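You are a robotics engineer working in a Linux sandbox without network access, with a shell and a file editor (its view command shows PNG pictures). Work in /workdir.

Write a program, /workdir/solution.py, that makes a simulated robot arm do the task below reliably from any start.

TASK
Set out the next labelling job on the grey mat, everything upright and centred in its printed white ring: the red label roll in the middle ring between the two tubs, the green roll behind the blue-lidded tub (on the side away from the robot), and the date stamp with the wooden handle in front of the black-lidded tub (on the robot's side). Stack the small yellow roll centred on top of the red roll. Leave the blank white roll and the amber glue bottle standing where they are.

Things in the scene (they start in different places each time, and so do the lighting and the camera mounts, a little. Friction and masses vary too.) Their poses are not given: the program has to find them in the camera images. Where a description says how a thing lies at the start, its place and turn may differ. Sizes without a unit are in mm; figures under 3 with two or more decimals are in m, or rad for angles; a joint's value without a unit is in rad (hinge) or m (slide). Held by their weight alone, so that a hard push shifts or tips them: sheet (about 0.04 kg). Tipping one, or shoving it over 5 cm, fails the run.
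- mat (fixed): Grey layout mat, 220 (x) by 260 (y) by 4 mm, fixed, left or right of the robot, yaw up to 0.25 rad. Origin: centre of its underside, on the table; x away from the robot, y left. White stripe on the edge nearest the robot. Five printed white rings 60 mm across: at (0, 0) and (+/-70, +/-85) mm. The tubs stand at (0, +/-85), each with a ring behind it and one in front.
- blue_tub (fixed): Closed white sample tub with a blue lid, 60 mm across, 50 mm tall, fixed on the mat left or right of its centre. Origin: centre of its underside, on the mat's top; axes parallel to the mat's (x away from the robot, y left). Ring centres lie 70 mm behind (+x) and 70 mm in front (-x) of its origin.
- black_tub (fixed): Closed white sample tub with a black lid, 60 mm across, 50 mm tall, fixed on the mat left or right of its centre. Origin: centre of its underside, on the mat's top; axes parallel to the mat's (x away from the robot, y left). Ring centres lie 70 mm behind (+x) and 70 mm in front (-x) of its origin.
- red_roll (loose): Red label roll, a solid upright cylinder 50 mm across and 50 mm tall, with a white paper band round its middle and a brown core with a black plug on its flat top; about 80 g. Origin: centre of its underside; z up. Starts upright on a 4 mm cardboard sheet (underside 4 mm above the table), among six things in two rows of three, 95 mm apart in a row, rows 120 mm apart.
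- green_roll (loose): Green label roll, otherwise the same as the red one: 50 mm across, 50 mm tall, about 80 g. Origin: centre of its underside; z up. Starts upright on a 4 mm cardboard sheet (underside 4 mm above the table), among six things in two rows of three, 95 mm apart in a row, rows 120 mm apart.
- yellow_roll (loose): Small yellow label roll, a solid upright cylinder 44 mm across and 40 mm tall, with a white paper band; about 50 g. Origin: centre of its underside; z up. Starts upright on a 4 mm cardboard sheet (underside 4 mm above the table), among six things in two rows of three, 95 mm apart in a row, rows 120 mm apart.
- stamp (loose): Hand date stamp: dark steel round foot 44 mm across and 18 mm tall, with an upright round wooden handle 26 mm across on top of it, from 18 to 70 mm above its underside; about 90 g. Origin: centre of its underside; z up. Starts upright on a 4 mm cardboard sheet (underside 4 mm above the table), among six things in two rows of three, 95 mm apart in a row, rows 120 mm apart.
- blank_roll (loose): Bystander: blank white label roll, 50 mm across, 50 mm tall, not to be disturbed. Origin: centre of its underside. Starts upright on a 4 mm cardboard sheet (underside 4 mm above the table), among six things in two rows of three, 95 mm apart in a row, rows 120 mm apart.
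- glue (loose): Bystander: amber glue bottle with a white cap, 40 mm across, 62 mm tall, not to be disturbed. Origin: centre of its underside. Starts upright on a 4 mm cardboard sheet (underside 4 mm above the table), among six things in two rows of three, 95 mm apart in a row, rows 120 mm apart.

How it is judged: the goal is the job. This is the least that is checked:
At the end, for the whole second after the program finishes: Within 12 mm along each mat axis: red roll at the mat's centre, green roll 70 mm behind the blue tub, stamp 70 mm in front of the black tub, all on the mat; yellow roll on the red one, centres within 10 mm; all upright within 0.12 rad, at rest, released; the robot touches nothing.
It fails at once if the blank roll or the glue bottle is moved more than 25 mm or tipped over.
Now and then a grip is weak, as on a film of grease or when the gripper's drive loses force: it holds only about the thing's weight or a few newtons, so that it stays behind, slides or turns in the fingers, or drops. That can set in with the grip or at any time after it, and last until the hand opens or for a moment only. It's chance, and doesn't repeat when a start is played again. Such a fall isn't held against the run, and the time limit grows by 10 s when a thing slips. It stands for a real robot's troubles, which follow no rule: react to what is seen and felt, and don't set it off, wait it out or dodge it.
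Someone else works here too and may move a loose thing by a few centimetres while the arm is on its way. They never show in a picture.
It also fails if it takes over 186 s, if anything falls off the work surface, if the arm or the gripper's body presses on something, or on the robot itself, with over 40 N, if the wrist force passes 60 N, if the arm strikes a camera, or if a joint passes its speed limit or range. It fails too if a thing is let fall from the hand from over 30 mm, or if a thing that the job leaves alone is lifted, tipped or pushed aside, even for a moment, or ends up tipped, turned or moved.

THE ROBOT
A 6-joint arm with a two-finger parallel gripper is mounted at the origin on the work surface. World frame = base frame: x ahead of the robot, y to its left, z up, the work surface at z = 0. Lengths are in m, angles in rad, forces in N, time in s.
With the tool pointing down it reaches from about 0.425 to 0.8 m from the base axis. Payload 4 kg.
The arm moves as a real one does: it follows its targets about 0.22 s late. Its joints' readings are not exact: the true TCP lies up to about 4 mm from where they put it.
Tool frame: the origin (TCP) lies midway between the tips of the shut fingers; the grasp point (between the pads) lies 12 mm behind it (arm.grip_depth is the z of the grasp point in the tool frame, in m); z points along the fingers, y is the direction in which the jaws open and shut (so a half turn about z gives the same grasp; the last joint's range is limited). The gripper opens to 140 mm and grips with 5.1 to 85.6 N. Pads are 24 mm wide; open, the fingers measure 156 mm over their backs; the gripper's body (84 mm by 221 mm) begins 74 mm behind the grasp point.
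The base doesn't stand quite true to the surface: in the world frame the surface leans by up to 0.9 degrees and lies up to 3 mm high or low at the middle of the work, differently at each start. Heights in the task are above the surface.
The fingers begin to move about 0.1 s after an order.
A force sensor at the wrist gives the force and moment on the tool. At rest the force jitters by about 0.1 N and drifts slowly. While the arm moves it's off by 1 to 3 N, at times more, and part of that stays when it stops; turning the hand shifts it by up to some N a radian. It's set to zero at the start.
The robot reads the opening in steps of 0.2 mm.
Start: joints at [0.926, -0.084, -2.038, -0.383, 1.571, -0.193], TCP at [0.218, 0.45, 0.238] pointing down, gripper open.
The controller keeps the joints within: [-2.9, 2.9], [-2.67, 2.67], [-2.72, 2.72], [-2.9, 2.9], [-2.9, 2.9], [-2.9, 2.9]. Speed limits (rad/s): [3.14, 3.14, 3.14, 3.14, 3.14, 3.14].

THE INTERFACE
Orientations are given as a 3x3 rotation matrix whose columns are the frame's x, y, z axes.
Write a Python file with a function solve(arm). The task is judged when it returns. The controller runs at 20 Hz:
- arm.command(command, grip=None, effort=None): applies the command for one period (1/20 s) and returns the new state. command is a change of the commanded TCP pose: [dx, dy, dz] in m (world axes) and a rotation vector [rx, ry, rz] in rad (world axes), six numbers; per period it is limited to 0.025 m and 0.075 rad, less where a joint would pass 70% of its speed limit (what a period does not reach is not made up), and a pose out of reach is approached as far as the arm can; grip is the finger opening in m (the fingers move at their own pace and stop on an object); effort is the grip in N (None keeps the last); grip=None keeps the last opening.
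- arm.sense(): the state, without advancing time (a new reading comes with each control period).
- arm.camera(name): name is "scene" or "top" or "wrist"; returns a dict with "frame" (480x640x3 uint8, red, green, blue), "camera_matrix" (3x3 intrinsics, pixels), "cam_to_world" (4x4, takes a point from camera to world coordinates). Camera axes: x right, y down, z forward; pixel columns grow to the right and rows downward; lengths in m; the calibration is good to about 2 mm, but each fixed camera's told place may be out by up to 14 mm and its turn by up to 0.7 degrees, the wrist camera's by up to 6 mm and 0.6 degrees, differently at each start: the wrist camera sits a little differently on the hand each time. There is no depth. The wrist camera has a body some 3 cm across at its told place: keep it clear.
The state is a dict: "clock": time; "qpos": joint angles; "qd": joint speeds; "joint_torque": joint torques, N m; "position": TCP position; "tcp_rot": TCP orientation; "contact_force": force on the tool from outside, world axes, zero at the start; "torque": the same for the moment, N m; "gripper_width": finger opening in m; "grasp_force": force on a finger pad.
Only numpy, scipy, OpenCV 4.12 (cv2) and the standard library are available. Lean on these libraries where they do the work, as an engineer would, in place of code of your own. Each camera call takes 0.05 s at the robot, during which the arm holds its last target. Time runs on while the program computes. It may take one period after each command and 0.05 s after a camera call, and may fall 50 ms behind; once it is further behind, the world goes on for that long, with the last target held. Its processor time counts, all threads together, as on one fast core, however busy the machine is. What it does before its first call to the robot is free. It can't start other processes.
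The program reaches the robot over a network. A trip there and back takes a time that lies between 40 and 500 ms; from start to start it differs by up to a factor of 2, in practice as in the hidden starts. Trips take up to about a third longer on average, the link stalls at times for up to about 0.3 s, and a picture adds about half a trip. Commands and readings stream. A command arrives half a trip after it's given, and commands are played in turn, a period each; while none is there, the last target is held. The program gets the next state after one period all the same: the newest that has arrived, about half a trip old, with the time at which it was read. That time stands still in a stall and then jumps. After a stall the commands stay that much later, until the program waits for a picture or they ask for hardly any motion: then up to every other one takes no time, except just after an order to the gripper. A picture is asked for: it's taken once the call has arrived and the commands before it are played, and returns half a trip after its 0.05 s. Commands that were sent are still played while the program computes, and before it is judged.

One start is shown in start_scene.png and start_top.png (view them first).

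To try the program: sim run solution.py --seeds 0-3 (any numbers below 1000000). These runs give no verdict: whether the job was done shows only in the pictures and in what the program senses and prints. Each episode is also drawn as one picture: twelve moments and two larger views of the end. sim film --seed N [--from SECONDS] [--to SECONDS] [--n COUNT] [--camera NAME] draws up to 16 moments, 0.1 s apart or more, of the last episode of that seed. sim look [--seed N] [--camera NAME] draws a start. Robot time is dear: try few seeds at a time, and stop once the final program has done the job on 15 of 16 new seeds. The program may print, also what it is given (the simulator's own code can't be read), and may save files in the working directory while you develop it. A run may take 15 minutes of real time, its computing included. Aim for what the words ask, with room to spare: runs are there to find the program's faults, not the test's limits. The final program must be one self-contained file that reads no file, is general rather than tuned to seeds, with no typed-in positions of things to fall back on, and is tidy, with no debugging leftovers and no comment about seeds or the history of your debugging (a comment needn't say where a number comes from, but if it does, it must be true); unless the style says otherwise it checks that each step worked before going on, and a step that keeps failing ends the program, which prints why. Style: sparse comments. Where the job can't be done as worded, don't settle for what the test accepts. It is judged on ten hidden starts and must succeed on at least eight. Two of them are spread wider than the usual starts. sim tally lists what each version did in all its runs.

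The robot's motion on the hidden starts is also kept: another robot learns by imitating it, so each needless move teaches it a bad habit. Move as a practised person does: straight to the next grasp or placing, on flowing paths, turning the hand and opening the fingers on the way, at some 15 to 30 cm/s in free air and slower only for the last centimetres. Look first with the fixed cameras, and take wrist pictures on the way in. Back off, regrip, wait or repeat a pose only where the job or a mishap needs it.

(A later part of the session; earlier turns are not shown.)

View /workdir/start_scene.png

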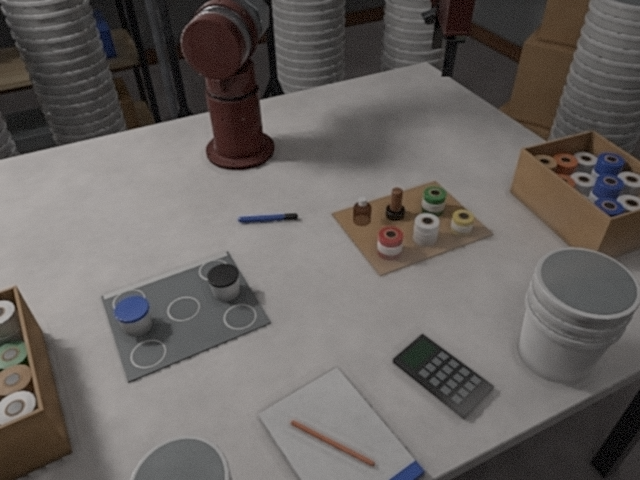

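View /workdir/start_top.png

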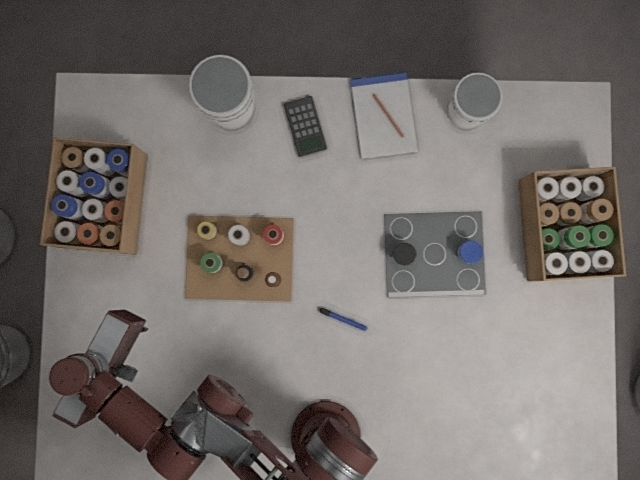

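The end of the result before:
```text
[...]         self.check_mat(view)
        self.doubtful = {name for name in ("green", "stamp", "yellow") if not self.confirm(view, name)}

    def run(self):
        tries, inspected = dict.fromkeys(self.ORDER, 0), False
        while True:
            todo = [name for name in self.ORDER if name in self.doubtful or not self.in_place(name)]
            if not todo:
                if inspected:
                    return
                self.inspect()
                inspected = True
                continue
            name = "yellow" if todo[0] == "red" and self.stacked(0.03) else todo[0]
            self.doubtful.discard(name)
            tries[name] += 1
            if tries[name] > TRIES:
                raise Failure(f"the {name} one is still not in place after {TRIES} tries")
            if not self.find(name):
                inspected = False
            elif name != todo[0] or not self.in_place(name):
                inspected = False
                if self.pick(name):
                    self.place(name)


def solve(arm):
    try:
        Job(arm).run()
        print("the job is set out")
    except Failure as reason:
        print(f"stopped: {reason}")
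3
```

```bash
cd /workdir && sed -n 1,400p solution.py
```

```bash
cd /workdir && sed -n 400,760p solution.py
```

```bash
cd /workdir && sed -n 760,1100p solution.py; cat ed.py; sim tally
```

```text
"""Set out the labelling job: find things with the top camera, refine with the wrist camera."""
from collections import deque, namedtuple

import cv2
import numpy as np
from scipy.ndimage import uniform_filter1d
from scipy.optimize import least_squares
from scipy.spatial.transform import Rotation

cv2.setNumThreads(1)

# radius, height; grip: width between the pads; tips: fingertips above the underside
Kind = namedtuple("Kind", "radius height grip tips")
Sighting = namedtuple("Sighting", "base lean share")
Fallen = namedtuple("Fallen", "middle heading share")
KINDS = {
    "red": Kind(0.025, 0.050, 0.050, 0.016),
    "green": Kind(0.025, 0.050, 0.050, 0.016),
    "yellow": Kind(0.022, 0.040, 0.044, 0.012),
    "blank": Kind(0.025, 0.050, None, None),
    "glue": Kind(0.020, 0.062, None, None),
    "stamp": Kind(0.022, 0.070, 0.026, 0.030),
}
FOOT_HEIGHT, CORE_RADIUS, PLUG_RADIUS = 0.018, 0.0134, 0.0105
HANDLE_RADIUS, CHAMFER = 0.0121, 0.0015
BAND = 0.4  # share of a roll's height that the paper band covers
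FACETS = 0.988  # round things look slightly smaller than their stated size
BOARD = 0.004
SHEET_SIZE = (0.22, 0.28)
RINGS = np.array([[0, 0, 0], [.07, .085, 0], [.07, -.085, 0], [-.07, .085, 0], [-.07, -.085, 0]])
RING_RADIUS = 0.0286
TUB_Y, TUB_RADIUS, TUB_HEIGHT = 0.085, 0.031, 0.050
TIP_CORNER = 0.0095
CELL = 0.002
START = np.array([0.218, 0.450, 0.238])
NEAR_REACH, FAR_REACH = 0.425, 0.8
PERIOD, SPEED, CARRY_SPEED, ACCELERATION = 0.05, 0.28, 0.23, 0.7
LEVER = 0.24  # metres of path that a radian of turn counts for
EFFORT, OPEN = 12.0, 0.14
HOVER, HEADROOM = 0.115, 0.022
TOLERANCE = 0.007
SETTLE = 3  # periods for the lagging arm to slow down enough for a sharp picture
TRIES = 6
PLUG_CONTRAST = 0.09
ROLL_TILT, STAMP_TILT = 1.17, 1.35
WRIST_OFFSET = 0.096
UP = np.array([0.0, 0.0, 1.0])


class Failure(Exception):
    pass


def turn(rotvec):
    return Rotation.from_rotvec(rotvec).as_matrix()


def transform(rot, pos):
    pose = np.eye(4)
    pose[:3, :3], pose[:3, 3] = rot, pos
    return pose


def apply(pose, points):
    return points @ pose[:3, :3].T + pose[:3, 3]


def ramp(x, low, high):
    return np.clip((x - low) / (high - low), 0, 1)


def spokes(count):
    a = np.arange(count) * 2 * np.pi / count
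    return np.c_[np.cos(a), np.sin(a), np.zeros(count)]


# ---------------------------------------------------------------- pictures

class View:
    """A white-balanced picture with its pose and a mask of the usable pixels."""

    def __init__(self, shot, pose=None):
        frame, self.matrix = shot["frame"], shot["camera_matrix"]
        self.pose = shot["cam_to_world"] if pose is None else pose
        self.mask = np.ones(frame.shape[:2], np.float32)
        few = frame[::8, ::8].reshape(-1, 3).astype(np.float32)
        grey = few[(np.ptp(few, axis=1) < 0.18 * few.max(axis=1)) & (few.max(axis=1) > 70)]
        tint = np.median(grey / grey.mean(axis=1, keepdims=True), axis=0) if len(grey) > 50 else 1
        self.image = cv2.GaussianBlur(frame.astype(np.float32) / np.float32(tint), (0, 0), 0.6)

    def project(self, points):
        q = (points - self.pose[:3, 3]) @ self.pose[:3, :3] @ self.matrix.T
        return q[..., :2] / q[..., 2:]

    def sample(self, image, px):
        return cv2.remap(image, px.astype(np.float32), None, cv2.INTER_LINEAR)

    def hide(self, points, margin=4):
        hull = cv2.convexHull(np.int32(np.round(self.project(points))))
        cv2.fillConvexPoly(self.mask, hull, 0)
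        cv2.polylines(self.mask, [hull], True, 0, 2 * margin)


class Plan:
    """A view resampled on a level plane: rows run along world x, columns along y."""

    def __init__(self, view, centre, half, z):
        cells = np.int32(np.broadcast_to(half, 2) / CELL)
        self.corner, self.z = np.asarray(centre[:2]) - cells * CELL, z
        grid = np.array([[0, CELL, self.corner[0]], [CELL, 0, self.corner[1]], [0, 0, z], [0, 0, 1]])
        warp = view.matrix @ np.linalg.inv(view.pose)[:3] @ grid
        size = (2 * int(cells[1]) + 1, 2 * int(cells[0]) + 1)
        flags = cv2.INTER_LINEAR | cv2.WARP_INVERSE_MAP
        self.seen = np.float32(cv2.warpPerspective(view.mask, warp, size, flags=flags) > 0.99)
        r, g, b = cv2.split(np.log(cv2.warpPerspective(view.image, warp, size, flags=flags) + 10))
        self.light, self.r, self.rg, self.gb = g, r, r - g, g - b

    def colour(self, name):
        rg, gb = self.rg, self.gb
        if name == "red":
            return ramp(rg - 1.3 * np.abs(gb), 0.08, 0.25)
        if name == "green":
            return ramp(np.minimum(-rg, 2 * gb), 0.06, 0.2)
        if name == "yellow":
            return ramp(gb - 1.2 * np.abs(rg), 0.03, 0.15)
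        if name == "blue":
            return ramp(-gb, 0.12, 0.3)
        if name == "brown":
            return ramp(np.minimum(rg, gb), 0.03, 0.1) * ramp(rg - 1.6 * gb, 0.2, 0.1)
        return ramp(np.abs(rg) + np.abs(gb), 0.3, 0.12)

    def average(self, values, kernel):
        """Mean over the visible part of a kernel round each cell, and the share that is visible."""
        kernel = np.float32(kernel / kernel.sum())
        total, share = (cv2.filter2D(v, -1, kernel, borderType=cv2.BORDER_CONSTANT)
                        for v in (values * self.seen, self.seen))
        return total / np.maximum(share, 1e-3), share

    def mean(self, values, inner, outer):
        n = int(outer / CELL) + 1
        radius = np.hypot(*np.mgrid[-n:n + 1, -n:n + 1]) * CELL
        return self.average(values, ramp(radius - inner, -CELL, 0) * ramp(radius - outer, CELL, 0))

    def steel(self):
        dim = np.median(self.r[self.seen > 0] if self.seen.any() else self.r) - self.r
        warmth = np.exp(-dim) * (1 - np.exp(-self.rg - self.gb))
        return ramp(np.abs(warmth), 0.26, 0.06) * np.tanh(2 * dim + 0.2).clip(0)

    def xy(self, cells):
        return self.corner + np.asarray(cells) * CELL

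    def grid(self):
        return self.xy(np.moveaxis(np.indices(self.seen.shape), 0, -1))

    def peak(self, score):
        cell = np.unravel_index(np.argmax(score), score.shape)
        return self.xy(cell), float(score[cell])


def likeness(view, name, centre, half, on_card=True):
    """Map of how well an upright thing, standing at the height of centre, fits each place."""
    kind = KINDS[name]
    top = Plan(view, centre, np.add(half, 0.036), centre[2] + kind.height)
    if name == "stamp":
        foot = Plan(view, centre, np.add(half, 0.036), centre[2] + FOOT_HEIGHT)
        wood, share = top.mean(top.colour("brown"), 0, 0.011)
        if on_card:
            steel = foot.steel()
            score = foot.mean(steel, 0.015, 0.020)[0] - 0.6 * foot.mean(steel, 0.026, 0.031)[0]
            score *= 0.2 + 0.8 * wood
        else:
            stem, collar, around = (foot.mean(foot.colour("brown"), *radii)[0]
                                    for radii in ((0, 0.011), (0.015, 0.020), (0.026, 0.032)))
            score = wood * (0.3 + 0.7 * stem) * (1 - 0.5 * collar) * ramp(around, 0.5, 0.2)
    elif name == "glue":
        cap, share = top.mean(top.colour("grey"), 0, 0.007)[0], top.mean(top.seen, 0, 0.014)[1] ** 4
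        bright = top.mean(top.light, 0, 0.007)[0] - top.mean(top.light, 0.013, 0.018)[0]
        score = cap * np.tanh(3 * bright) * (1 - top.mean(top.colour("grey"), 0.013, 0.018)[0])
    else:
        colour = top.colour("grey" if name == "blank" else name)
        face, share = top.mean(colour, 0.64 * kind.radius, kind.radius - 0.003)
        around = top.mean(colour, kind.radius + 0.004, kind.radius + 0.009)[0]
        hole = top.mean(top.light, 0.016, 0.020)[0] - top.mean(top.light, 0, 0.008)[0]
        hole = np.tanh(2 * hole)
        if name != "blank":
            hole = np.maximum(hole, face - top.mean(colour, 0, 0.008)[0])
        score = face * (0.6 + 0.4 * hole) - 0.5 * around
    return top, score * ramp(share, 0.3, 0.6)


def find_sheet(view):
    """Pose of the cardboard sheet, and the outline of all other cardboard (the stock boxes)."""
    plan = Plan(view, (0.55, 0), (0.32, 0.70), BOARD)
    brown = plan.colour("brown")
    coarse = cv2.resize(brown[:-1, :-1], None, fx=1 / 2, fy=1 / 2, interpolation=cv2.INTER_AREA)
    offsets = np.moveaxis(np.mgrid[-50:51, -50:51], 0, -1) * 2 * CELL
    best = (-np.inf,)
    for yaw in np.arange(-0.8, 0.8, 0.08):
        out = (np.abs(offsets @ turn(yaw * UP)[:2, :2]) - np.divide(SHEET_SIZE, 2)).max(axis=-1)
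        inside, rim = out < 0, (out > 0.004) & (out < 0.02)
        score = cv2.filter2D(coarse, -1, inside / inside.sum() - 0.5 * rim / rim.sum())
        cell = np.unravel_index(np.argmax(score), score.shape)
        best = max(best, (score[cell], yaw, cell))
    if best[0] < 0.45:
        raise Failure("the cardboard sheet is not in sight")
    sheet = transform(turn(best[1] * UP), [*plan.xy(2 * np.array(best[2]) + 0.5), BOARD])
    rest = np.uint8((brown > 0.5) & (beyond_sheet(sheet, plan.grid()) > 0.008))
    rest = cv2.morphologyEx(rest, cv2.MORPH_OPEN, np.ones((5, 5), np.uint8))
    contours = cv2.findContours(rest, cv2.RETR_EXTERNAL, cv2.CHAIN_APPROX_NONE)[0]
    walls = [plan.xy(c[::3, 0, ::-1]) for c in contours if cv2.contourArea(c) * CELL ** 2 > 0.002]
    return sheet, np.vstack(walls + [np.empty((0, 2))])


def beyond_sheet(sheet, xy):
    return (np.abs((xy - sheet[:2, 3]) @ sheet[:2, :2]) - np.divide(SHEET_SIZE, 2)).max(axis=-1)


def find_things(view, sheet):
    places = {}
    for name in KINDS:
        plan, score = likeness(view, name, sheet[:3, 3], 0.19)
        grid = plan.grid()
        score[beyond_sheet(sheet, grid) > -0.008] = 0
        for other in places.values():
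            score[np.linalg.norm(grid - other[:2], axis=-1) < 0.04] = 0
        xy, quality = plan.peak(score)
        if quality < 0.12:
            raise Failure(f"the {name} one is not on the sheet")
        places[name] = np.r_[xy, BOARD]
    return places


def find_mat(view, centre, half, yaws):
    """Pose of the mat's top from the pattern of its five rings, and how well it fits."""
    plan = Plan(view, centre, np.add(half, 0.16), centre[2])
    lines = cv2.morphologyEx(plan.light, cv2.MORPH_TOPHAT, np.ones((5, 5), np.uint8)).clip(0, 0.3)
    ring, share = plan.mean(lines, RING_RADIUS, RING_RADIUS)
    ring = (ring - plan.mean(lines, 0.018, 0.023)[0]) * share
    reach = int(0.13 / CELL)
    rows, cols = np.subtract(ring.shape, 2 * reach)
    best = (-np.inf,)
    for yaw in yaws:
        shifts = reach + np.int32(np.round(RINGS @ turn(yaw * UP).T / CELL))
        score = sum(ring[i:i + rows, j:j + cols] for i, j, _ in shifts)
        cell = np.unravel_index(np.argmax(score), score.shape)
        best = max(best, (score[cell], yaw, cell))
    return transform(turn(best[1] * UP), [*plan.xy(np.add(best[2], reach)), centre[2]]), best[0]


def blue_side(view, mat):
    blue = []
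    for side in (1, -1):
        lid = apply(mat, np.array([0, side * TUB_Y, TUB_HEIGHT]))
        blue.append(Plan(view, lid, 0.016, lid[2]).colour("blue").mean())
    if abs(blue[0] - blue[1]) < 0.2:
        raise Failure("cannot tell the blue lid from the black one")
    return 1 if blue[0] > blue[1] else -1


def fit_outline(view, outline, spread, reaches, line=False):
    """Fit a model to the edges (or bright lines) of a picture.

    outline(x) gives world points and their outward directions, spread the prior on x.
    Returns x and, for each point, whether it is visible and whether it lies on an edge.
    """
    x = np.zeros(len(spread))
    for reach in reaches:
        points, outward = outline(x)
        px = view.project(points)
        normal = view.project(points + 1e-4 * outward) - px
        normal /= np.linalg.norm(normal, axis=1, keepdims=True)
        steps = np.arange(-reach - 2, reach + 2.1, 0.5)
        probes = px[:, None] + steps[:, None] * normal[:, None]
        profile = view.sample(view.image, probes)
        visible = view.sample(view.mask, probes).min(axis=1) > 0.99
        if line:
            grey = profile.mean(axis=2)
            strength = grey[:, 4:-4] - np.maximum(grey[:, :-8], grey[:, 8:])
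        else:
            strength = np.linalg.norm(profile[:, 6:-2] - profile[:, 2:-6], axis=2)
        steps = steps[4:-4]
        best = np.argmax(strength * (1 - 0.5 * (steps / reach) ** 2), axis=1)
        near = np.abs(steps - steps[best][:, None]) <= 1
        peak = (strength * near).max(axis=1)
        weight = near * (strength - 0.5 * peak[:, None]).clip(1e-6)
        found = px + normal * ((weight @ steps) / weight.sum(axis=1))[:, None]
        used = visible & (peak > (4 if line else 10))

        def misfit(x):
            return ((view.project(outline(x)[0]) - found) * normal).sum(axis=1)

        x = least_squares(lambda x: np.r_[misfit(x)[used], x / spread], x, x_scale=spread,
                          loss="cauchy", f_scale=max(0.8, reach / 4), max_nfev=8).x
    return x, visible, used & (np.abs(misfit(x)) < 1.2)


def fit_mat(view, mat, spread):
    rim = np.tile(spokes(36), (len(RINGS), 1))
    points = np.repeat(RINGS, 36, axis=0) + RING_RADIUS * rim

    def moved(x):
        return mat @ transform(turn(x[3:]), x[:3])

    x, _, good = fit_outline(view, lambda x: (apply(moved(x), points), rim @ mat[:3, :3].T),
                             np.array(spread), (8, 4, 2), line=True)
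    return moved(x), int(good.sum())


def edges_of(view, name, place, inverted=False):
    """Edge points of a standing thing that the view can see, relative to its underside."""
    kind, rim = KINDS[name], spokes(48)
    sight = view.pose[:3, 3] - place
    facing, front = rim @ sight > kind.radius, rim @ sight > 2 * kind.radius
    radius = FACETS * kind.radius
    if name == "stamp":
        slant = np.linalg.norm(sight[:2])
        hidden = (rim @ sight < -0.72 * slant) & (slant > 0.12 * sight[2])
        arcs = [(radius - CHAMFER / 3, 0, front), (radius, FOOT_HEIGHT, ~hidden), (HANDLE_RADIUS, FOOT_HEIGHT, facing),
                (HANDLE_RADIUS, kind.height - CHAMFER, ~facing), (HANDLE_RADIUS - CHAMFER / 2, kind.height, front)]
    else:
        rims = [radius] if inverted else [radius, CORE_RADIUS, PLUG_RADIUS]
        arcs = [(radius, 0, facing)] + [(r, kind.height, slice(None)) for r in rims]
    return np.vstack([r * rim[part] + z * UP for r, z, part in arcs])


def fit_thing(view, name, place, depth=True, pivot=0 * UP, lean=0.0, inverted=False):
    """Refine a thing's underside centre, and its lean about pivot, on its edges."""
    points = edges_of(view, name, place, inverted)

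    def outline(x):
        return place + x[:3] + points @ turn((lean + x[3]) * pivot).T, points * [1, 1, 0]

    x, visible, good = fit_outline(view, outline, np.array([0.004, 0.004, 0.005 if depth else 1e-6, 0.05]), (6, 3, 2))
    return Sighting(place + x[:3], lean + x[3], good.sum() / max(visible.sum(), 50))


def fit_load(view, name, tcp):
    """Where the held thing hangs, allowing for a slide or a turn between the pads."""
    expected, forward, pivot = apply(tcp, KINDS[name].tips * UP), tcp[:3, 0], tcp[:3, 1]
    points = edges_of(view, name, expected)
    outward = points * [1, 1, 0] / np.linalg.norm(points[:, :2], axis=1, keepdims=True)

    def search(slides, leans):
        aside, slide, lean = np.reshape(np.meshgrid(np.arange(-0.005, 0.0051, 0.0007), slides, leans), (3, -1, 1))
        turns = turn(lean * pivot)
        bases = expected + aside * forward - slide * UP + KINDS[name].height * (UP - turns @ UP)
        placed = bases[:, None] + points @ turns.transpose(0, 2, 1)
        outer, inner = (view.project(placed + d * outward) for d in (0.0005, -0.0005))
        step = np.linalg.norm(view.sample(view.image, outer) - view.sample(view.image, inner), axis=2)
        seen = view.sample(view.mask, outer)
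        i = np.argmax((step.clip(0, 30) * seen).sum(axis=1) / (seen.sum(axis=1) + 20))
        return fit_thing(view, name, bases[i], True, pivot * (lean[i, 0] != 0), lean[i, 0])

    firm = search(np.arange(-0.006, 0.0061, 0.002), [0])
    if firm.share > 0.75:
        return firm
    loose = search(np.arange(-0.004, 0.040, 0.003), np.arange(-4, 5) * 0.08)
    if loose.share > max(0.6, firm.share + 0.1):
        return loose
    return firm if firm.share > 0.55 else Sighting(expected, 0, 0)


def calibrate_wrist(view, tcp, opening):
    """Pose of the wrist camera on the hand, corrected by where it sees the fingertips."""
    tip = [([x, 0, 0], [0, -1, 0]) for x in np.linspace(-0.007, 0.007, 8)]
    tip += [([TIP_CORNER, y, 0], [1, 0, 0]) for y in np.linspace(0.004, 0.0065, 8)]
    points, outward = np.array(tip).transpose(1, 0, 2)
    points = points + [0, opening / 2, 0]
    points, outward = (np.vstack([v, v * [1, -1, 1]]) for v in (points, outward))
    shifts = np.mgrid[-10:11, -10:11, -8:9:2].reshape(3, -1).T * 0.001
    grey = np.log(view.image.mean(axis=2) + 20)
    outer, inner = (view.sample(grey, view.project(apply(tcp, points + d * outward + shifts[:, None])))
                    for d in (0.001, -0.001))
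    contrast = (outer - inner).clip(-0.1, 0.5).reshape(len(shifts), 4, -1).mean(axis=2)
    shift = shifts[np.argmax(contrast.sum(axis=1) + contrast.min(axis=1))]

    def moved(x):
        return transform(turn(x[3] * UP), shift + x[:3])

    x, _, good = fit_outline(view, lambda x: (apply(tcp @ moved(x), points), outward @ tcp[:3, :3].T),
                             np.array([0.003, 0.003, 0.004, 0.006]), (3, 2))
    told = np.linalg.inv(tcp) @ view.pose
    return np.linalg.inv(moved(x)) @ told if good.mean() > 0.6 else told


def locate(view, name, near, half, depth=False, least=0.6):
    """A standing thing within half of near, or None. It keeps the height of near unless depth is set."""
    sightings = []
    for on_card in (True, False) if name == "stamp" else (True,):
        plan, score = likeness(view, name, near, half, on_card)
        score[np.abs(plan.grid() - near[:2]).max(axis=-1) > half] = 0
        xy, quality = plan.peak(score)
        if KINDS[name].grip is None:
            return Sighting(np.r_[xy, near[2]], 0, quality) if quality > 0.7 else None
        if quality > 0.25:
            sightings.append(fit_thing(view, name, np.r_[xy, near[2]], depth))
    if name == "stamp":
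        sightings.append(fit_thing(view, name, near, depth))
        least -= 0.06
    return clearest(s for s in sightings if s.share > least and abs(s.base[2] - near[2]) < 0.016)
```

```text
    return clearest(s for s in sightings if s.share > least and abs(s.base[2] - near[2]) < 0.016)


def find_inverted(view, name, near, half):
    """A roll that stands on its top, showing its plain underside."""
    radius = KINDS[name].radius
    plan = Plan(view, near, half + 0.036, near[2] + KINDS[name].height)
    colour = plan.colour(name)
    face, share = plan.mean(colour, 0, radius - 0.002)
    xy, quality = plan.peak((face - 0.4 * plan.mean(colour, radius + 0.002, radius + 0.007)[0]) * ramp(share, 0.6, 0.9))
    if quality > 0.75:
        found = fit_thing(view, name, np.r_[xy, near[2]], inverted=True)
        return found if found.share > 0.5 and abs(found.base[2] - near[2]) < 0.016 else None


def glimpse(view, name, near, half):
    """The nearest patch of a roll's colour."""
    plan = Plan(view, near, half, near[2] + KINDS[name].radius)
    colour, share = plan.mean(plan.colour(name), 0, 0.006)
    xy, quality = plan.peak((colour * share > 0.7) * (1 - np.linalg.norm(plan.grid() - near[:2], axis=-1)))
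    return xy if quality > 0 else None


def fallen_guesses(view, name, near, half):
    """Quality, heading and middle of the best matches to the thing lying on its side."""
    kind = KINDS[name]
    plan = Plan(view, near, np.add(half, 0.05), near[2] + (1.1 if name == "stamp" else 1.55) * kind.radius)
    colour, steel = plan.colour("brown" if name == "stamp" else name), plan.steel()
    x, y = np.mgrid[-24:25, -24:25] * CELL
    end, matches = kind.height / 2, []
    for heading in np.arange(0, 2 * np.pi if name == "stamp" else np.pi, 0.2):
        along = x * np.cos(heading) + y * np.sin(heading)
        across = np.abs(y * np.cos(heading) - x * np.sin(heading))

        def patch(start, stop, width):
            return ramp(np.minimum(np.minimum(along - start, stop - along), width - across), -CELL / 2, CELL / 2)

        whole = patch(-end - 0.007, end + 0.007, kind.radius + 0.007)
        if name == "stamp":
            foot, handle = patch(-end, FOOT_HEIGHT - end, kind.radius), patch(FOOT_HEIGHT - end, end, kind.grip / 2)
            wood, (dark, share) = plan.average(colour, handle)[0], plan.average(steel, foot)
            scores = [wood * (dark - 0.7 * plan.average(steel, whole - foot - handle)[0]),
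                      wood * (1 + 0.3 * dark - 2.5 * plan.average(colour, whole - handle)[0])]
            share = np.minimum(share, plan.average(colour, handle)[1])
        else:
            roll, band = patch(-end, end, kind.radius), patch(-BAND * end, BAND * end, kind.radius)
            stripes, shares = zip(*(plan.average(colour, (roll - band) * (side * along > 0)) for side in (1, -1)))
            share = np.minimum(*shares)
            scores = [np.minimum(*stripes) - plan.average(colour, band)[0] - 0.5 * plan.average(colour, whole - roll)[0]]
        for score in scores:
            xy, quality = plan.peak(score * ramp(share, 0.3, 0.7))
            matches.append((quality, heading, np.r_[xy, near[2] + kind.radius]))
    return sorted(matches, key=lambda match: -match[0])[:8]


def fit_fallen(view, name, middle, heading):
    """Refine the middle and heading of a lying thing on its edges."""
    kind, axis = KINDS[name], pointing(heading)[:, 0]
    end, radius = kind.height / 2, FACETS * kind.radius
    if name == "stamp":
        neck = FOOT_HEIGHT - end
        barrels, seams = [(radius, -end, neck), (HANDLE_RADIUS, neck, end)], [(radius, -end), (radius, neck), (HANDLE_RADIUS, end)]
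    else:
        barrels, seams = [(radius, -end, end)], [(radius, at * end) for at in (-1, -BAND, BAND, 1)]
    sight = view.pose[:3, 3] - middle
    flank = np.cross(axis, sight) / np.linalg.norm(np.cross(axis, sight))
    crown = np.cross(flank, axis)
    edges = [(at * axis + r * (np.cos(a) * crown + np.sin(a) * flank), axis)
             for r, at in seams for a in np.linspace(-1, 1, 14)]
    edges += [(at * axis + r * (0.1 * crown + side * flank), flank)
              for r, start, stop in barrels for side in (1, -1) for at in np.arange(start + 0.003, stop - 0.002, 0.002)]
    points, outward = np.array(edges).transpose(1, 0, 2)

    def outline(x):
        return middle + x[:3] + points @ turn(x[3] * UP + x[4] * np.cross(UP, axis)).T, outward

    x, visible, good = fit_outline(view, outline, np.array([0.006, 0.006, 0.002, 0.15, 0.04]), (12, 6, 3, 2))
    return Fallen(middle + x[:3], heading + x[3], good.sum() / max(visible.sum(), 70) * (abs(x[2]) < 0.014))


def find_fallen(view, name, near, half):
    fits = []
    for quality, heading, middle in fallen_guesses(view, name, near, half):
        if quality > 0.3:
            fits.append(fit_fallen(view, name, middle, heading))
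            if name == "stamp":
                flipped = middle - (KINDS[name].height - FOOT_HEIGHT) * pointing(heading)[:, 0]
                fits.append(fit_fallen(view, name, flipped, heading + np.pi))
    return clearest(fit for fit in fits if fit.share > 0.65)


def plug_contrast(view, name, middle, axis):
    """How much the centre of a lying roll's end face differs in colour from the rest of it."""
    rim = spokes(24) @ np.array([np.cross(UP, axis), UP, axis])
    face = middle + KINDS[name].height / 2 * axis
    flat = rim[np.abs(rim[:, 2]) < 0.4]
    inner, outer = (view.sample(view.image, view.project(face + np.multiply.outer(radii, part)))
                    for radii, part in (([0.003, 0.007], rim), ([0.016, 0.019], flat)))
    inner, outer = (np.median(np.log(v + 10).reshape(-1, 3), axis=0) for v in (inner, outer))
    return np.ptp(inner - outer)


def clearest(sightings):
    return max(filter(None, sightings), key=lambda s: s.share, default=None)


def hull_of(name, base):
    rim = KINDS[name].radius * spokes(16) + base
    if name == "stamp":
        return np.vstack([rim, rim + FOOT_HEIGHT * UP, 0.014 * spokes(16) + base + KINDS[name].height * UP])
    return np.vstack([rim, rim + KINDS[name].height * UP])


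# ---------------------------------------------------------------- motion

def pointing(yaw, pitch=0.0):
    """Tool down with its x axis at yaw, then pitched about the jaw axis."""
    return turn(yaw * UP) @ np.diag([1.0, -1.0, -1.0]) @ turn([0, pitch, 0])


def nearest_yaw(place, heading):
    """The yaw closest to heading that the last joint can reach over place."""
    base = np.arctan2(place[1], place[0]) - np.arcsin(WRIST_OFFSET / np.hypot(*place[:2]))
    return base + np.clip((heading - base + np.pi) % (2 * np.pi) - np.pi, -2.8, 2.8)


def route(start, end):
    """Points of the straight line between two poses, bowed out where it passes near the base."""
    line = np.linspace(start, end, 25)
    radius = np.hypot(line[:, 0], line[:, 1])
    line[:, :2] *= np.maximum(1, min(NEAR_REACH, radius[0], radius[-1]) / radius)[:, None]
    return line


def trajectory(waypoints, top_speed, landing):
    """One pose per period along the waypoints, with rounded corners and eased speed."""
    scale = np.array([1, 1, 1, LEVER, 2 * LEVER])
    points = np.vstack(waypoints) * scale
    along = np.r_[0, np.cumsum(np.linalg.norm(np.diff(points, axis=0), axis=1))]
    if along[-1] < 5e-4:
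        return points[-1:] / scale
    count = max(int(along[-1] / 0.001), 8)
    path = np.array([np.interp(np.linspace(0, along[-1], count), along, c) for c in points.T]).T
    pad = min(36, count // 3)
    padded = np.pad(path, ((pad, pad), (0, 0)), "reflect", reflect_type="odd")
    path = uniform_filter1d(padded, 2 * pad + 1, axis=0)[pad:-pad]
    steps = np.linalg.norm(np.diff(path, axis=0), axis=1) + 1e-9
    along = np.r_[0, np.cumsum(steps)]
    bend = np.linalg.norm(np.gradient(np.gradient(path, along, axis=0), along, axis=0), axis=1)
    limit = np.minimum(top_speed, np.sqrt(ACCELERATION / (bend + 1e-6)))
    if landing:
        limit = np.minimum(limit, 0.025 + 3.0 * (along[-1] - along))
    limit[[0, -1]] = 0
    speed = np.sqrt((limit ** 2 + 2 * ACCELERATION * np.abs(along[:, None] - along)).min(axis=1))
    clock = np.r_[0, np.cumsum(2 * steps / (speed[1:] + speed[:-1]))]
    ticks = np.linspace(0, clock[-1], int(clock[-1] / PERIOD) + 2)[1:]
    return np.array([np.interp(ticks, clock, c) for c in path.T]).T / scale


class Hand:
    """The arm's commanded pose (x, y, z, yaw, pitch), its gripper and its wrist camera."""

    def __init__(self, arm):
        self.arm, self.state = arm, arm.sense()
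        rot = self.state["tcp_rot"]
        # The arm sags at first, so its target is the stated start rather than the reading.
        sagging = np.linalg.norm(self.state["position"] - START) < 0.02
        self.pose = np.r_[START if sagging else self.state["position"], np.arctan2(rot[1, 0], rot[0, 0]), 0]
        self.held_width, self.last_held = None, None
        shot, tcp = arm.camera("wrist"), transform(rot, self.state["position"])
        self.told = np.linalg.inv(tcp) @ shot["cam_to_world"]
        view = View(shot)
        self.mount = calibrate_wrist(view, tcp, self.width)
        rows = np.log(np.median(view.image[300:440, 240:400, 1], axis=1) + 10)
        self.body_row = 300 + int(np.argmax(rows[:-3] - rows[3:]))

    @property
    def width(self):
        return self.state["gripper_width"]

    @property
    def lost(self):
        return self.held_width is not None and self.width < self.held_width - 0.008

    def step(self, pose=None, opening=None):
        pose = self.pose if pose is None else pose
        spin = Rotation.from_matrix(pointing(*pose[3:]) @ pointing(*self.pose[3:]).T).as_rotvec()
        self.state = self.arm.command(np.r_[pose[:3] - self.pose[:3], spin], grip=opening, effort=EFFORT)
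        self.pose = np.array(pose)
        if self.held_width is not None and self.width > self.held_width - 0.001:
            self.last_held = self.state["position"].copy()

    def follow(self, waypoints, opening=None, open_above=-np.inf, landing=False, stop=None):
        """Move through the waypoints; brake and return False if the load is lost or stop() holds."""
        poses = trajectory([self.pose] + waypoints, CARRY_SPEED if self.held_width else SPEED, landing)
        for i, pose in enumerate(poses):
            self.step(pose, opening if pose[2] >= open_above else None)
            if stop and stop():
                return False
            if self.lost:
                for ahead in np.cumsum(np.linspace(1, 0, 7)[1:-1]):
                    self.step(np.array([np.interp(i + ahead, np.arange(len(poses)), c) for c in poses.T]))
                return False
        return True

    def pause(self, periods):
        for _ in range(periods):
            self.step()

    def wait(self, done, seconds, opening=None):
        for _ in range(int(seconds / PERIOD)):
            self.step(opening=opening)
            if done():
                return True
        return False

    def look(self):
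        """A wrist picture with the gripper masked, and the tool's pose when it was taken."""
        self.pause(SETTLE)
        shot = self.arm.camera("wrist")
        self.state = self.arm.sense()
        tcp = shot["cam_to_world"] @ np.linalg.inv(self.told)
        view = View(shot, tcp @ self.mount)
        for side in (1, -1):
            def at(x, y, z):
                return apply(tcp, np.array([[x, side * (self.width / 2 + y), z]]))

            finger = [at(k * x, j * y, z) for x, y, z in ((0.0105, 0.008, 0), (0.014, 0.013, -0.075))
                      for k in (1, -1) for j in (0, 1)]
            view.hide(np.vstack(finger), margin=3)
            view.hide(np.vstack([at(x, y, -0.075) for x in (0.014, -0.03) for y in (0, 0.06)]))
        view.mask[self.body_row - 1:] = 0
        return view, tcp

    def push(self):
        return self.state["contact_force"][2]

    def grip(self, width):
        """Close on a thing of this width; False if it is not between the pads."""
        self.pause(2)
        self.wait(lambda: self.state["grasp_force"] > 0.5 * EFFORT or self.width < width - 0.008, 1.8, 0.0)
        if np.linalg.norm(self.state["position"] - self.pose[:3]) > 0.006 and abs(self.push()) < 5:
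            self.pose[:3] = self.state["position"]
        if abs(self.width - width) > 0.005:
            return False
        self.held_width, self.last_held = min(width, self.width), self.state["position"].copy()
        return True

    def release(self, opening):
        width, self.held_width = self.width, None
        if not self.wait(lambda: self.width > min(width + 0.002, opening - 0.002), 2.5, opening):
            raise Failure("the gripper does not open")

    def lower(self, waypoints, early=0.004, late=0.018, feel=1.0):
        """Go down to the last waypoint, and on slowly until contact. Returns whether it was felt."""
        floor, free, recent = waypoints[-1][2], [self.push()], deque([self.push()] * 3, 3)

        def touching():
            height = self.state["position"][2] - floor
            recent.append(self.push())
            if height > early + 0.003:
                free.append(self.push())
            return min(recent) - np.median(free[-10:]) > (feel if height < early else 4.0)

        felt = not self.follow(waypoints, landing=True, stop=touching)
        for _ in range(int(8 / PERIOD)):
            height = self.state["position"][2]
            felt = felt or touching()
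            if felt or self.lost or height < floor - late:
                break
            # The readings are late, so the target may lead them only a little.
            self.set_height(min(self.pose[2], max(self.pose[2] - 0.0004, height - 0.003)))
        self.set_height(np.clip(height - 0.0005, self.pose[2], self.pose[2] + 0.02))
        return felt

    def set_height(self, z):
        self.step(np.r_[self.pose[:2], z, self.pose[3:]])

    def set_down(self, waypoints, opening, **touch):
        """Stand the load on its support and let go. Returns False if it was lost on the way."""
        felt = self.lower(waypoints, **touch)
        if self.lost:
            return False
        if not felt:
            raise Failure("the load meets nothing to stand on")
        self.release(opening)
        return True


# ---------------------------------------------------------------- the job

def gap_to_box(offsets, yaws, centre, half):
    """Distance of points from a rectangle in the hand, mirrored to both jaws, for each yaw."""
    c, s = np.cos(yaws)[:, None], np.sin(yaws)[:, None]
    x = np.abs(c * offsets[:, 0] + s * offsets[:, 1]) - half[0]
    y = np.abs(np.abs(c * offsets[:, 1] - s * offsets[:, 0]) - centre) - half[1]
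    return np.hypot(x.clip(0), y.clip(0)) + np.minimum(np.maximum(x, y), 0)


class Job:
    ORDER = ("red", "green", "stamp", "yellow")

    def __init__(self, arm):
        self.arm, self.hand = arm, Hand(arm)
        self.top = top = View(arm.camera("top"))
        self.sheet, self.walls = find_sheet(top)
        self.things = find_things(top, self.sheet)
        self.mat, quality = find_mat(top, np.array([0.55, 0, BOARD]), (0.2, 0.42), np.arange(-0.6, 0.6, 0.025))
        if quality < 0.2:
            raise Failure("the mat is not in sight")
        self.blue = blue_side(top, self.mat)
        self.shift, self.mat_fitted = None, False
        self.homes, self.doubtful = {}, set()

    def goal(self, name):
        spot = {"red": [0, 0, 0], "yellow": [0, 0, KINDS["red"].height],
                "green": [0.07, self.blue * TUB_Y, 0], "stamp": [-0.07, -self.blue * TUB_Y, 0]}[name]
        return apply(self.mat, np.array(spot))

    def in_place(self, name):
        off = (self.things[name] - self.goal(name)) @ self.mat[:3, :3]
        if name == "yellow":
            return (np.abs(off) < [0.010, 0.010, 0.02]).all() and self.stacked(TOLERANCE)
        return (np.abs(off) < [TOLERANCE, TOLERANCE, 0.02]).all()

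    def stacked(self, within):
        off = self.things["yellow"] - self.things["red"]
        return np.hypot(*off[:2]) < within and off[2] > 0.03

    def obstacles(self, name):
        """Rows of x, y, radius, top for everything that stands about, other than name."""
        rows = [[*p[:2], KINDS[n].radius, p[2] + KINDS[n].height] for n, p in self.things.items() if n != name]
        lids = apply(self.mat, np.array([[0, TUB_Y, TUB_HEIGHT], [0, -TUB_Y, TUB_HEIGHT]]))
        return np.array(rows + [[x, y, TUB_RADIUS, z] for x, y, z in lids])

    def choose_jaws(self, name, base, slacks, bias=0.25):
        """Yaw and opening that keep the fingers and the body clear with the least turning."""
        kind, things = KINDS[name], self.obstacles(name)
        tips = base[2] + kind.tips
        things = things[things[:, 3] > tips - 0.004]
        bearing = np.arctan2(base[1], base[0])
        yaws = self.hand.pose[3] + np.arange(-200, 201) * 0.03
        yaws = yaws[np.abs(yaws - bearing) < 2.1]
        tall = things[things[:, 3] > tips + 0.068]
        body = np.hstack([gap_to_box(self.walls - base[:2], yaws, 0, (0.042, 0.111)) - 0.006,
                          gap_to_box(tall[:, :2] - base[:2], yaws, 0, (0.042, 0.111)) - tall[:, 2]])
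        body = body.min(axis=1, initial=1) + max(0, tips - 0.05)
        radial = yaws - bearing
        reach = np.hypot(*base[:2]) + 0.111 * np.abs(np.sin(radial)) + 0.042 * np.abs(np.cos(radial))
        effort = (0.4 * np.abs(yaws - self.hand.pose[3]) + 20 * (reach - FAR_REACH).clip(0)
                  + bias * np.abs(yaws - np.arctan2(self.mat[1, 0], self.mat[0, 0])))
        options = []
        for slack in slacks:
            fingers = gap_to_box(things[:, :2] - base[:2], yaws, kind.grip / 2 + slack + 0.006, (0.013, 0.006))
            fingers = (fingers - things[:, 2]).min(axis=1, initial=1)
            cost = effort + 60 * (slacks[0] - slack)
            for gap in (fingers, body):
                cost = cost + ((0.018 - gap).clip(0) / 0.007) ** 2
            i = np.argmin(cost)
            options.append((cost[i], yaws[i], kind.grip + 2 * slack, fingers[i], body[i]))
        _, yaw, opening, fingers, body = min(options)
```

```text
        _, yaw, opening, fingers, body = min(options)
        return yaw, opening, fingers

    def travel(self, end, opening=None, load=None):
        """Rise clear, then cross to end, high enough even if the load slides down in the fingers."""
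        start, things = self.hand.pose, self.obstacles(load)
        line = route(start, end)
        gaps = np.linalg.norm(line[:, None, :2] - things[:, :2], axis=2) - things[:, 2]
        safe = np.where(gaps < 0.075, things[:, 3], 0.01).max(axis=1) + HEADROOM
        if load:
            kind = KINDS[load]
            under = np.where(gaps < kind.radius + 0.015, things[:, 3], 0.01).max(axis=1)
            safe = np.maximum(safe, under + max(kind.height, kind.tips + HEADROOM))
        first, last = max(start[2], safe[:len(safe) // 2].max()), max(end[2], safe[-1])
        line[:, 2] = np.maximum(np.linspace(first, last, len(line)), np.maximum.accumulate(safe[::-1])[::-1])
        return self.hand.follow([line], opening, open_above=min(first, last) - 0.015)

    def ground(self, xy):
        """Roughly the height of the mat, the sheet or the table at xy."""
        nearer = min((self.mat, self.sheet), key=lambda pose: np.linalg.norm(pose[:2, 3] - xy[:2]))
        return np.r_[xy[:2], nearer[2, 3] - 0.001]

    def survey(self, view, skip):
        """Update the things that are in plain view."""
        for name, place in self.things.items():
            if name != skip and not (name == "red" and self.stacked(0.03)):
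                found = locate(view, name, place, 0.06, least=0.75)
                if found:
                    self.things[name] = found.base

    def register(self, shift):
        """Correct all that the top camera saw by its offset from the wrist camera."""
        self.shift = shift
        self.things = {name: place + shift for name, place in self.things.items()}
        self.walls = self.walls + shift[:2]
        self.sheet[:3, 3] += shift
        self.mat[:3, 3] += shift

    def spot(self, name, view, half):
        """Look for the thing standing: at its last height, on the ground or on top of something."""
        place, depth = self.things[name], name != "stamp"
        ground = self.ground(place)
        found = locate(view, name, place, half, depth)
        if not found and place[2] - ground[2] > 0.03:
            found = locate(view, name, ground, half, depth)
        for x, y, radius, top in self.obstacles(name):
            if not found and np.hypot(x - place[0], y - place[1]) < half:
                found = locate(view, name, np.array([x, y, top]), radius, depth, least=0.75)
        if self.shift is None and found:
            seen = {n: locate(view, n, np.r_[p[:2], found.base[2]], 0.04, least=0.75)
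                    for n, p in self.things.items() if n != name}
            shifts = [s.base - self.things[n] for n, s in {**seen, name: found}.items() if s]
            # One thing may have been moved since the top picture: of two, trust the smaller shift.
            self.register(np.median(shifts, axis=0) if len(shifts) > 2 else min(shifts, key=np.linalg.norm))
        self.survey(view, skip=name)
        if found:
            self.things[name] = found.base
        return found is not None

    def approach(self, name, height, back=0.0):
        """Go over the thing's last known place and take a picture."""
        place = self.things[name]
        yaw, opening, _ = self.choose_jaws(name, place, (0.012, 0.007), 0.25 if self.homes else 0.6)
        self.travel(np.r_[place + height * UP - back * pointing(yaw)[:, 0], yaw, 0], opening)
        return self.hide_boxes(self.hand.look()[0])

    def hide_boxes(self, view):
        for walls in (self.walls[self.walls[:, 1] > 0], self.walls[self.walls[:, 1] < 0]):
            if len(walls) and self.shift is not None:
                view.hide(np.c_[walls, np.zeros(len(walls))], margin=1)
        return view

    def find(self, name):
        """Hover over the thing. Returns False if it had fallen over and has been handled instead."""
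        for attempt in range(4):
            height, back = (HOVER, 0) if attempt == 0 else (2 * HOVER, 0.06)
            view, half = self.approach(name, height, back), 0.9 * height
            if self.spot(name, view, half):
                if attempt == 0 or self.spot(name, self.approach(name, HOVER), 0.06):
                    return True
                continue
            near, half = self.ground(self.things[name]), half + 0.04
            inverted = name != "stamp" and find_inverted(view, name, near, half)
            if inverted:
                self.lay_down(name, inverted.base)
                return False
            fallen = find_fallen(view, name, near, half)
            if fallen:
                self.stand_up(name, fallen)
                return False
            xy = None if name == "stamp" or attempt == 2 else glimpse(view, name, near, half)
            if xy is not None:
                self.things[name] = self.ground(xy)
            elif attempt in (1, 2):
                self.things[name] = self.search_table(name, near)
        raise Failure(f"the {name} one cannot be found")

    def search_table(self, name, near):
        """The likeliest place for a lost thing in a new top picture."""
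        top = View(self.arm.camera("top"))
        if self.shift is not None:
            top.pose = transform(np.eye(3), self.shift) @ top.pose
        plan, score = likeness(self.hide_boxes(top), name, near, 0.3)
        quality, _, middle = fallen_guesses(top, name, near, 0.3)[0]
        return self.ground(middle if quality > score.max() else plan.peak(score)[0])

    def bare_patch(self, name):
        """The nearest empty bit of table where the hand can lie on its side, and the yaw to use."""
        things, options = np.vstack([self.obstacles(name)[:, :2], self.walls]), []
        for bearing in np.arange(-1.5, 1.51, 0.1):
            xy = 0.45 * np.array([np.cos(bearing), np.sin(bearing)])
            plan = Plan(self.top, xy - self.shift[:2], 0.05, 0)
            if plan.seen.min() == 0 or plan.colour("grey").min() < 0.5 or np.ptp(plan.light) > 0.45:
                continue
            for yaw in bearing + np.array([-1.65, 1.35]):
                body = xy - 0.14 * np.array([np.cos(yaw), np.sin(yaw)])
                if gap_to_box(things - body, np.array([yaw]), 0, (0.2, 0.111)).min() > 0.05:
                    way = (np.r_[xy, yaw] - self.hand.pose[[0, 1, 3]]) * [1, 1, LEVER]
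                    options.append((np.linalg.norm(way), yaw, *xy))
        if not options:
            raise Failure("there is no room to stand a fallen thing up")
        _, yaw, *xy = min(options)
        return self.ground(np.array(xy)) - (BOARD - 0.001) * UP, yaw

    def face_fallen(self, name, fallen):
        """Look from beyond one end, and return the pose with its heading towards the top end."""
        middle, heading, _ = fallen
        yaw = nearest_yaw(middle, heading + np.pi * round((self.hand.pose[3] - heading) / np.pi))
        beyond = 0 if name == "stamp" else 0.04
        self.travel(np.r_[self.things[name] + beyond * pointing(yaw)[:, 0] + HOVER * UP, yaw, 0], 0.1)
        view, _ = self.hand.look()
        self.survey(view, skip=name)
        middle, heading, share = fit_fallen(view, name, middle, heading)
        if name != "stamp":
            heading += np.pi * round((yaw - heading) / np.pi)
            heading += np.pi * (plug_contrast(view, name, middle, pointing(heading)[:, 0]) < PLUG_CONTRAST)
        return Fallen(middle, heading, share)

    def slack_at(self, name, point, yaw, width):
        """How far each finger may stand off a thing of this width; negative if the hand does not fit."""
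        things, yaws = self.obstacles(name), np.array([yaw])
        fingers = gap_to_box(things[:, :2] - point[:2], yaws, width / 2 + 0.006, (0.013, 0.006)) - things[:, 2]
        body = gap_to_box(self.walls - point[:2], yaws, 0, (0.042, 0.111)).min(initial=1)
        return min(fingers.min() - 0.003, 0.012) if body > 0.005 else -1

    def stand_up(self, name, fallen):
        """Tip a fallen thing upright on bare table, or if it is hemmed in, first lay it there."""
        kind, hand, stamp = KINDS[name], self.hand, name == "stamp"
        print(f"the {name} one has fallen over")
        self.things[name] = self.ground(fallen.middle)
        middle, heading, share = self.face_fallen(name, fallen)
        if share < 0.55:
            return
        # Fingertips along the axis and above the ground; the tilt lets it settle upright by itself.
        along, tips, tilt = (0.045, 0.003, STAMP_TILT) if stamp else (0.55 * kind.height, kind.radius - 0.010, ROLL_TILT)
        grasp = middle + (along - kind.height / 2) * pointing(heading)[:, 0] + (tips - kind.radius) * UP
        if stamp:
            grasp[2] = self.things[name][2] + tips
        yaw, width = nearest_yaw(middle, heading), kind.grip
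        if self.slack_at(name, grasp, yaw, width) < 0.004:
            yaw = min((nearest_yaw(middle, heading + side * np.pi / 2) for side in (1, -1)), key=abs)
            grasp[:2], width, tilt = middle[:2], kind.height, 0
        slack = self.slack_at(name, grasp, yaw, width)
        if slack < 0.002:
            raise Failure(f"the {name} one lies where the hand cannot get at it")
        self.travel(np.r_[grasp[:2], hand.pose[2], yaw, 0], width + 2 * slack)
        if stamp:
            hand.lower([np.r_[grasp, yaw, 0]], early=0.008, feel=2.0)
            hand.follow([np.r_[grasp[:2], hand.state["position"][2] + 0.003, yaw, 0]])
        else:
            hand.follow([np.r_[grasp, yaw, 0]], landing=True)
        if hand.grip(width):
            self.tip(name, tilt, along * np.sin(tilt) + tips * np.cos(tilt))
        else:
            hand.release(width + 2 * slack)

    def lay_down(self, name, base):
        """Put an upside-down roll on its side, from where it can be stood up."""
        print(f"the {name} one stands upside down")
        self.things[name] = base
        inverted = find_inverted(self.approach(name, HOVER), name, base, 0.03)
        if inverted:
            self.things[name] = inverted.base
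            if self.pick(name):
                self.tip(name, ROLL_TILT, KINDS[name].radius * np.sin(ROLL_TILT) + KINDS[name].tips * np.cos(ROLL_TILT))

    def tip(self, name, tilt, rest):
        """Set the load on bare table with the hand tilted and its fingertips rest above the table."""
        hand = self.hand
        patch, yaw = self.bare_patch(name)
        if not self.travel(np.r_[patch + 0.09 * UP, yaw, 0], load=name):
            return self.note_loss(name)
        way = [np.r_[patch + height * UP, yaw, tilt] for height in (0.07, rest)]
        if hand.set_down(way, hand.width + 0.04, early=0.010, feel=2.0):
            self.things[name] = patch - 0.015 * tilt * pointing(yaw)[:, 0]
        else:
            self.note_loss(name)
        hand.follow([np.r_[hand.pose[:2], 0.10, hand.pose[3:]], np.r_[hand.pose[:2], HOVER, hand.pose[3], 0]])

    def pick(self, name):
        kind, base = KINDS[name], self.things[name]
        yaw, opening, room = self.choose_jaws(name, base, (0.012, 0.009, 0.006), bias=0)
        if room < 0.002:
            raise Failure(f"there is no room for the fingers round the {name} one")
        things = self.obstacles(None)
        near = np.linalg.norm(things[:, :2] - base[:2], axis=1) < 0.12
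        above = np.r_[base[:2], min(self.hand.pose[2], things[near, 3].max() + HEADROOM), yaw, 0]
        self.homes.setdefault(name, base)
        if not self.hand.follow([above, np.r_[base + kind.tips * UP, yaw, 0]], opening, landing=True,
                                stop=lambda: self.hand.push() > 8):
            print(f"a finger met something above the {name} one")
            return False
        if self.hand.grip(kind.grip):
            return True
        print(f"missed the {name} one")
        self.hand.release(opening)
        return False

    def check_load(self, name, view, tcp):
        """Offset from the fingertips to the load's underside in the tool frame, or None."""
        base, lean, _ = fit_load(view, name, tcp)
        view.hide(hull_of(name, base))
        return (base - KINDS[name].radius * abs(np.sin(lean)) * UP - tcp[:3, 3]) @ tcp[:3, :3]

    def check_mat(self, view):
        if self.mat_fitted:
            guess, spread = self.mat, [0.003, 0.003, 0.001, 0.002, 0.002, 0.003]
        else:
            yaw = np.arctan2(self.mat[1, 0], self.mat[0, 0])
            guess = find_mat(view, self.mat[:3, 3], 0.06, yaw + np.array([-0.025, 0, 0.025]))[0]
            spread = [0.005, 0.005, 0.008, 0.012, 0.012, 0.03]
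        mat, support = fit_mat(view, guess, spread)
        if support >= (14 if self.mat_fitted else 30):
            for name in filter(self.in_place, self.ORDER):
                self.things[name] = apply(mat @ np.linalg.inv(self.mat), self.things[name])
            self.mat, self.mat_fitted = mat, True

    def place(self, name, target=None):
        """Carry the held thing to its goal (or to target) and stand it there."""
        kind, hand = KINDS[name], self.hand
        stacking = name == "yellow" and target is None
        base = self.goal(name) if target is None else target
        yaw, opening, _ = self.choose_jaws(name, base, (0.008, 0.005))
        # The held roll would hide the red one from straight above.
        back = pointing(yaw)[:, 0] * (0.04 if stacking else 0)
        end = np.r_[base - back + (kind.height + 0.015) * UP, yaw, 0]
        if not self.travel(end, load=name):
            return self.note_loss(name)
        view, tcp = hand.look()
        if hand.lost:
            return self.note_loss(name)
        offset = self.check_load(name, view, tcp)
        self.check_mat(view)
        if not self.mat_fitted:
            raise Failure("the wrist camera does not find the mat's rings")
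        self.survey(view, skip=name)
        if stacking and not self.confirm(view, "red"):
            print("the red roll has to be set right first")
            self.doubtful.add("red")
            return self.place(name, self.homes[name])
        if target is None:
            base = self.goal(name)
        if stacking:
            base[:2] = self.things["red"][:2]
        yaw, opening, _ = self.choose_jaws(name, base, (0.008, 0.005), bias=0)
        down = np.r_[base - pointing(yaw) @ offset, yaw, 0]
        above = np.r_[down[:2], max(hand.pose[2] - 0.012, down[2] + 0.012), down[3:]]
        if not hand.set_down([above, down], opening, late=offset[2] + 0.005):
            return self.note_loss(name)
        self.things[name] = base

    def note_loss(self, name):
        print(f"the {name} one slipped from the fingers")
        self.things[name] = self.ground(self.hand.last_held)
        self.hand.held_width = None

    def confirm(self, view, name):
        """Whether the view shows the thing in its place."""
        found = locate(view, name, self.things[name], 0.06)
        if found:
            self.things[name] = found.base
        return bool(found) and self.in_place(name)

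    def inspect(self):
        """Withdraw upwards and note the things that are not seen in place."""
        yaw = self.hand.pose[3]
        self.travel(np.r_[self.mat[:3, 3] - 0.035 * pointing(yaw)[:, 0] + 0.24 * UP, yaw, 0], OPEN)
        view, _ = self.hand.look()
        self.check_mat(view)
        self.doubtful = {name for name in ("green", "stamp", "yellow") if not self.confirm(view, name)}

    def run(self):
        tries, inspected = dict.fromkeys(self.ORDER, 0), False
        while True:
            todo = [name for name in self.ORDER if name in self.doubtful or not self.in_place(name)]
            if not todo:
                if inspected:
                    return
                self.inspect()
                inspected = True
                continue
            name = "yellow" if todo[0] == "red" and self.stacked(0.03) else todo[0]
            self.doubtful.discard(name)
            tries[name] += 1
            if tries[name] > TRIES:
                raise Failure(f"the {name} one is still not in place after {TRIES} tries")
            if not self.find(name):
                inspected = False
            elif name != todo[0] or not self.in_place(name):
                inspected = False
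                if self.pick(name):
                    self.place(name)


def solve(arm):
    try:
        Job(arm).run()
        print("the job is set out")
    except Failure as reason:
        print(f"stopped: {reason}")
s=open('solution.py').read()
def rep(a,b):
    global s
    assert s.count(a)==1,(s.count(a),a)
    s=s.replace(a,b)
def between(a,b,new):
    global s
    i=s.index(a);j=s.index(b,i);s=s[:i]+new+s[j:]
def save(): open('solution.py','w').write(s)
version 1, cap.py: 2 runs, on seeds 0-1; peak wrist force 0 N, highest fall 0 mm, largest shift of a thing to be left alone 0 mm
version 2, ex.py: 1 runs, on seeds 0; peak wrist force 2 N, highest fall 0 mm, largest shift of a thing to be left alone 0 mm
version 3, dev.py: 1 runs, on seeds 0; peak wrist force 9 N, highest fall 2 mm, largest shift of a thing to be left alone 0 mm
version 4, dev.py: 4 runs, on seeds 1-4; peak wrist force 17 N, highest fall 1 mm, largest shift of a thing to be left alone 0 mm
version 5, dev.py: 3 runs, on seeds 5-7; peak wrist force 13 N, highest fall 73 mm, largest shift of a thing to be left alone 0 mm
version 6, dev.py: 3 runs, on seeds 5-7; peak wrist force 11 N, highest fall 68 mm, largest shift of a thing to be left alone 12 mm
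version 7, dev.py: 3 runs, on seeds 5,8-9; peak wrist force 13 N, highest fall 80 mm, largest shift of a thing to be left alone 0 mm
version 8, dev.py: 1 runs, on seeds 12; peak wrist force 13 N, highest fall 5 mm, largest shift of a thing to be left alone 0 mm
version 9, dev.py: 8 runs, on seeds 100-107; peak wrist force 22 N, highest fall 0 mm, largest shift of a thing to be left alone 0 mm
version 10, dev.py: 7 runs, on seeds 100,108-113; peak wrist force 14 N, highest fall 0 mm, largest shift of a thing to be left alone 0 mm
The program as it stands hasn't run.
```

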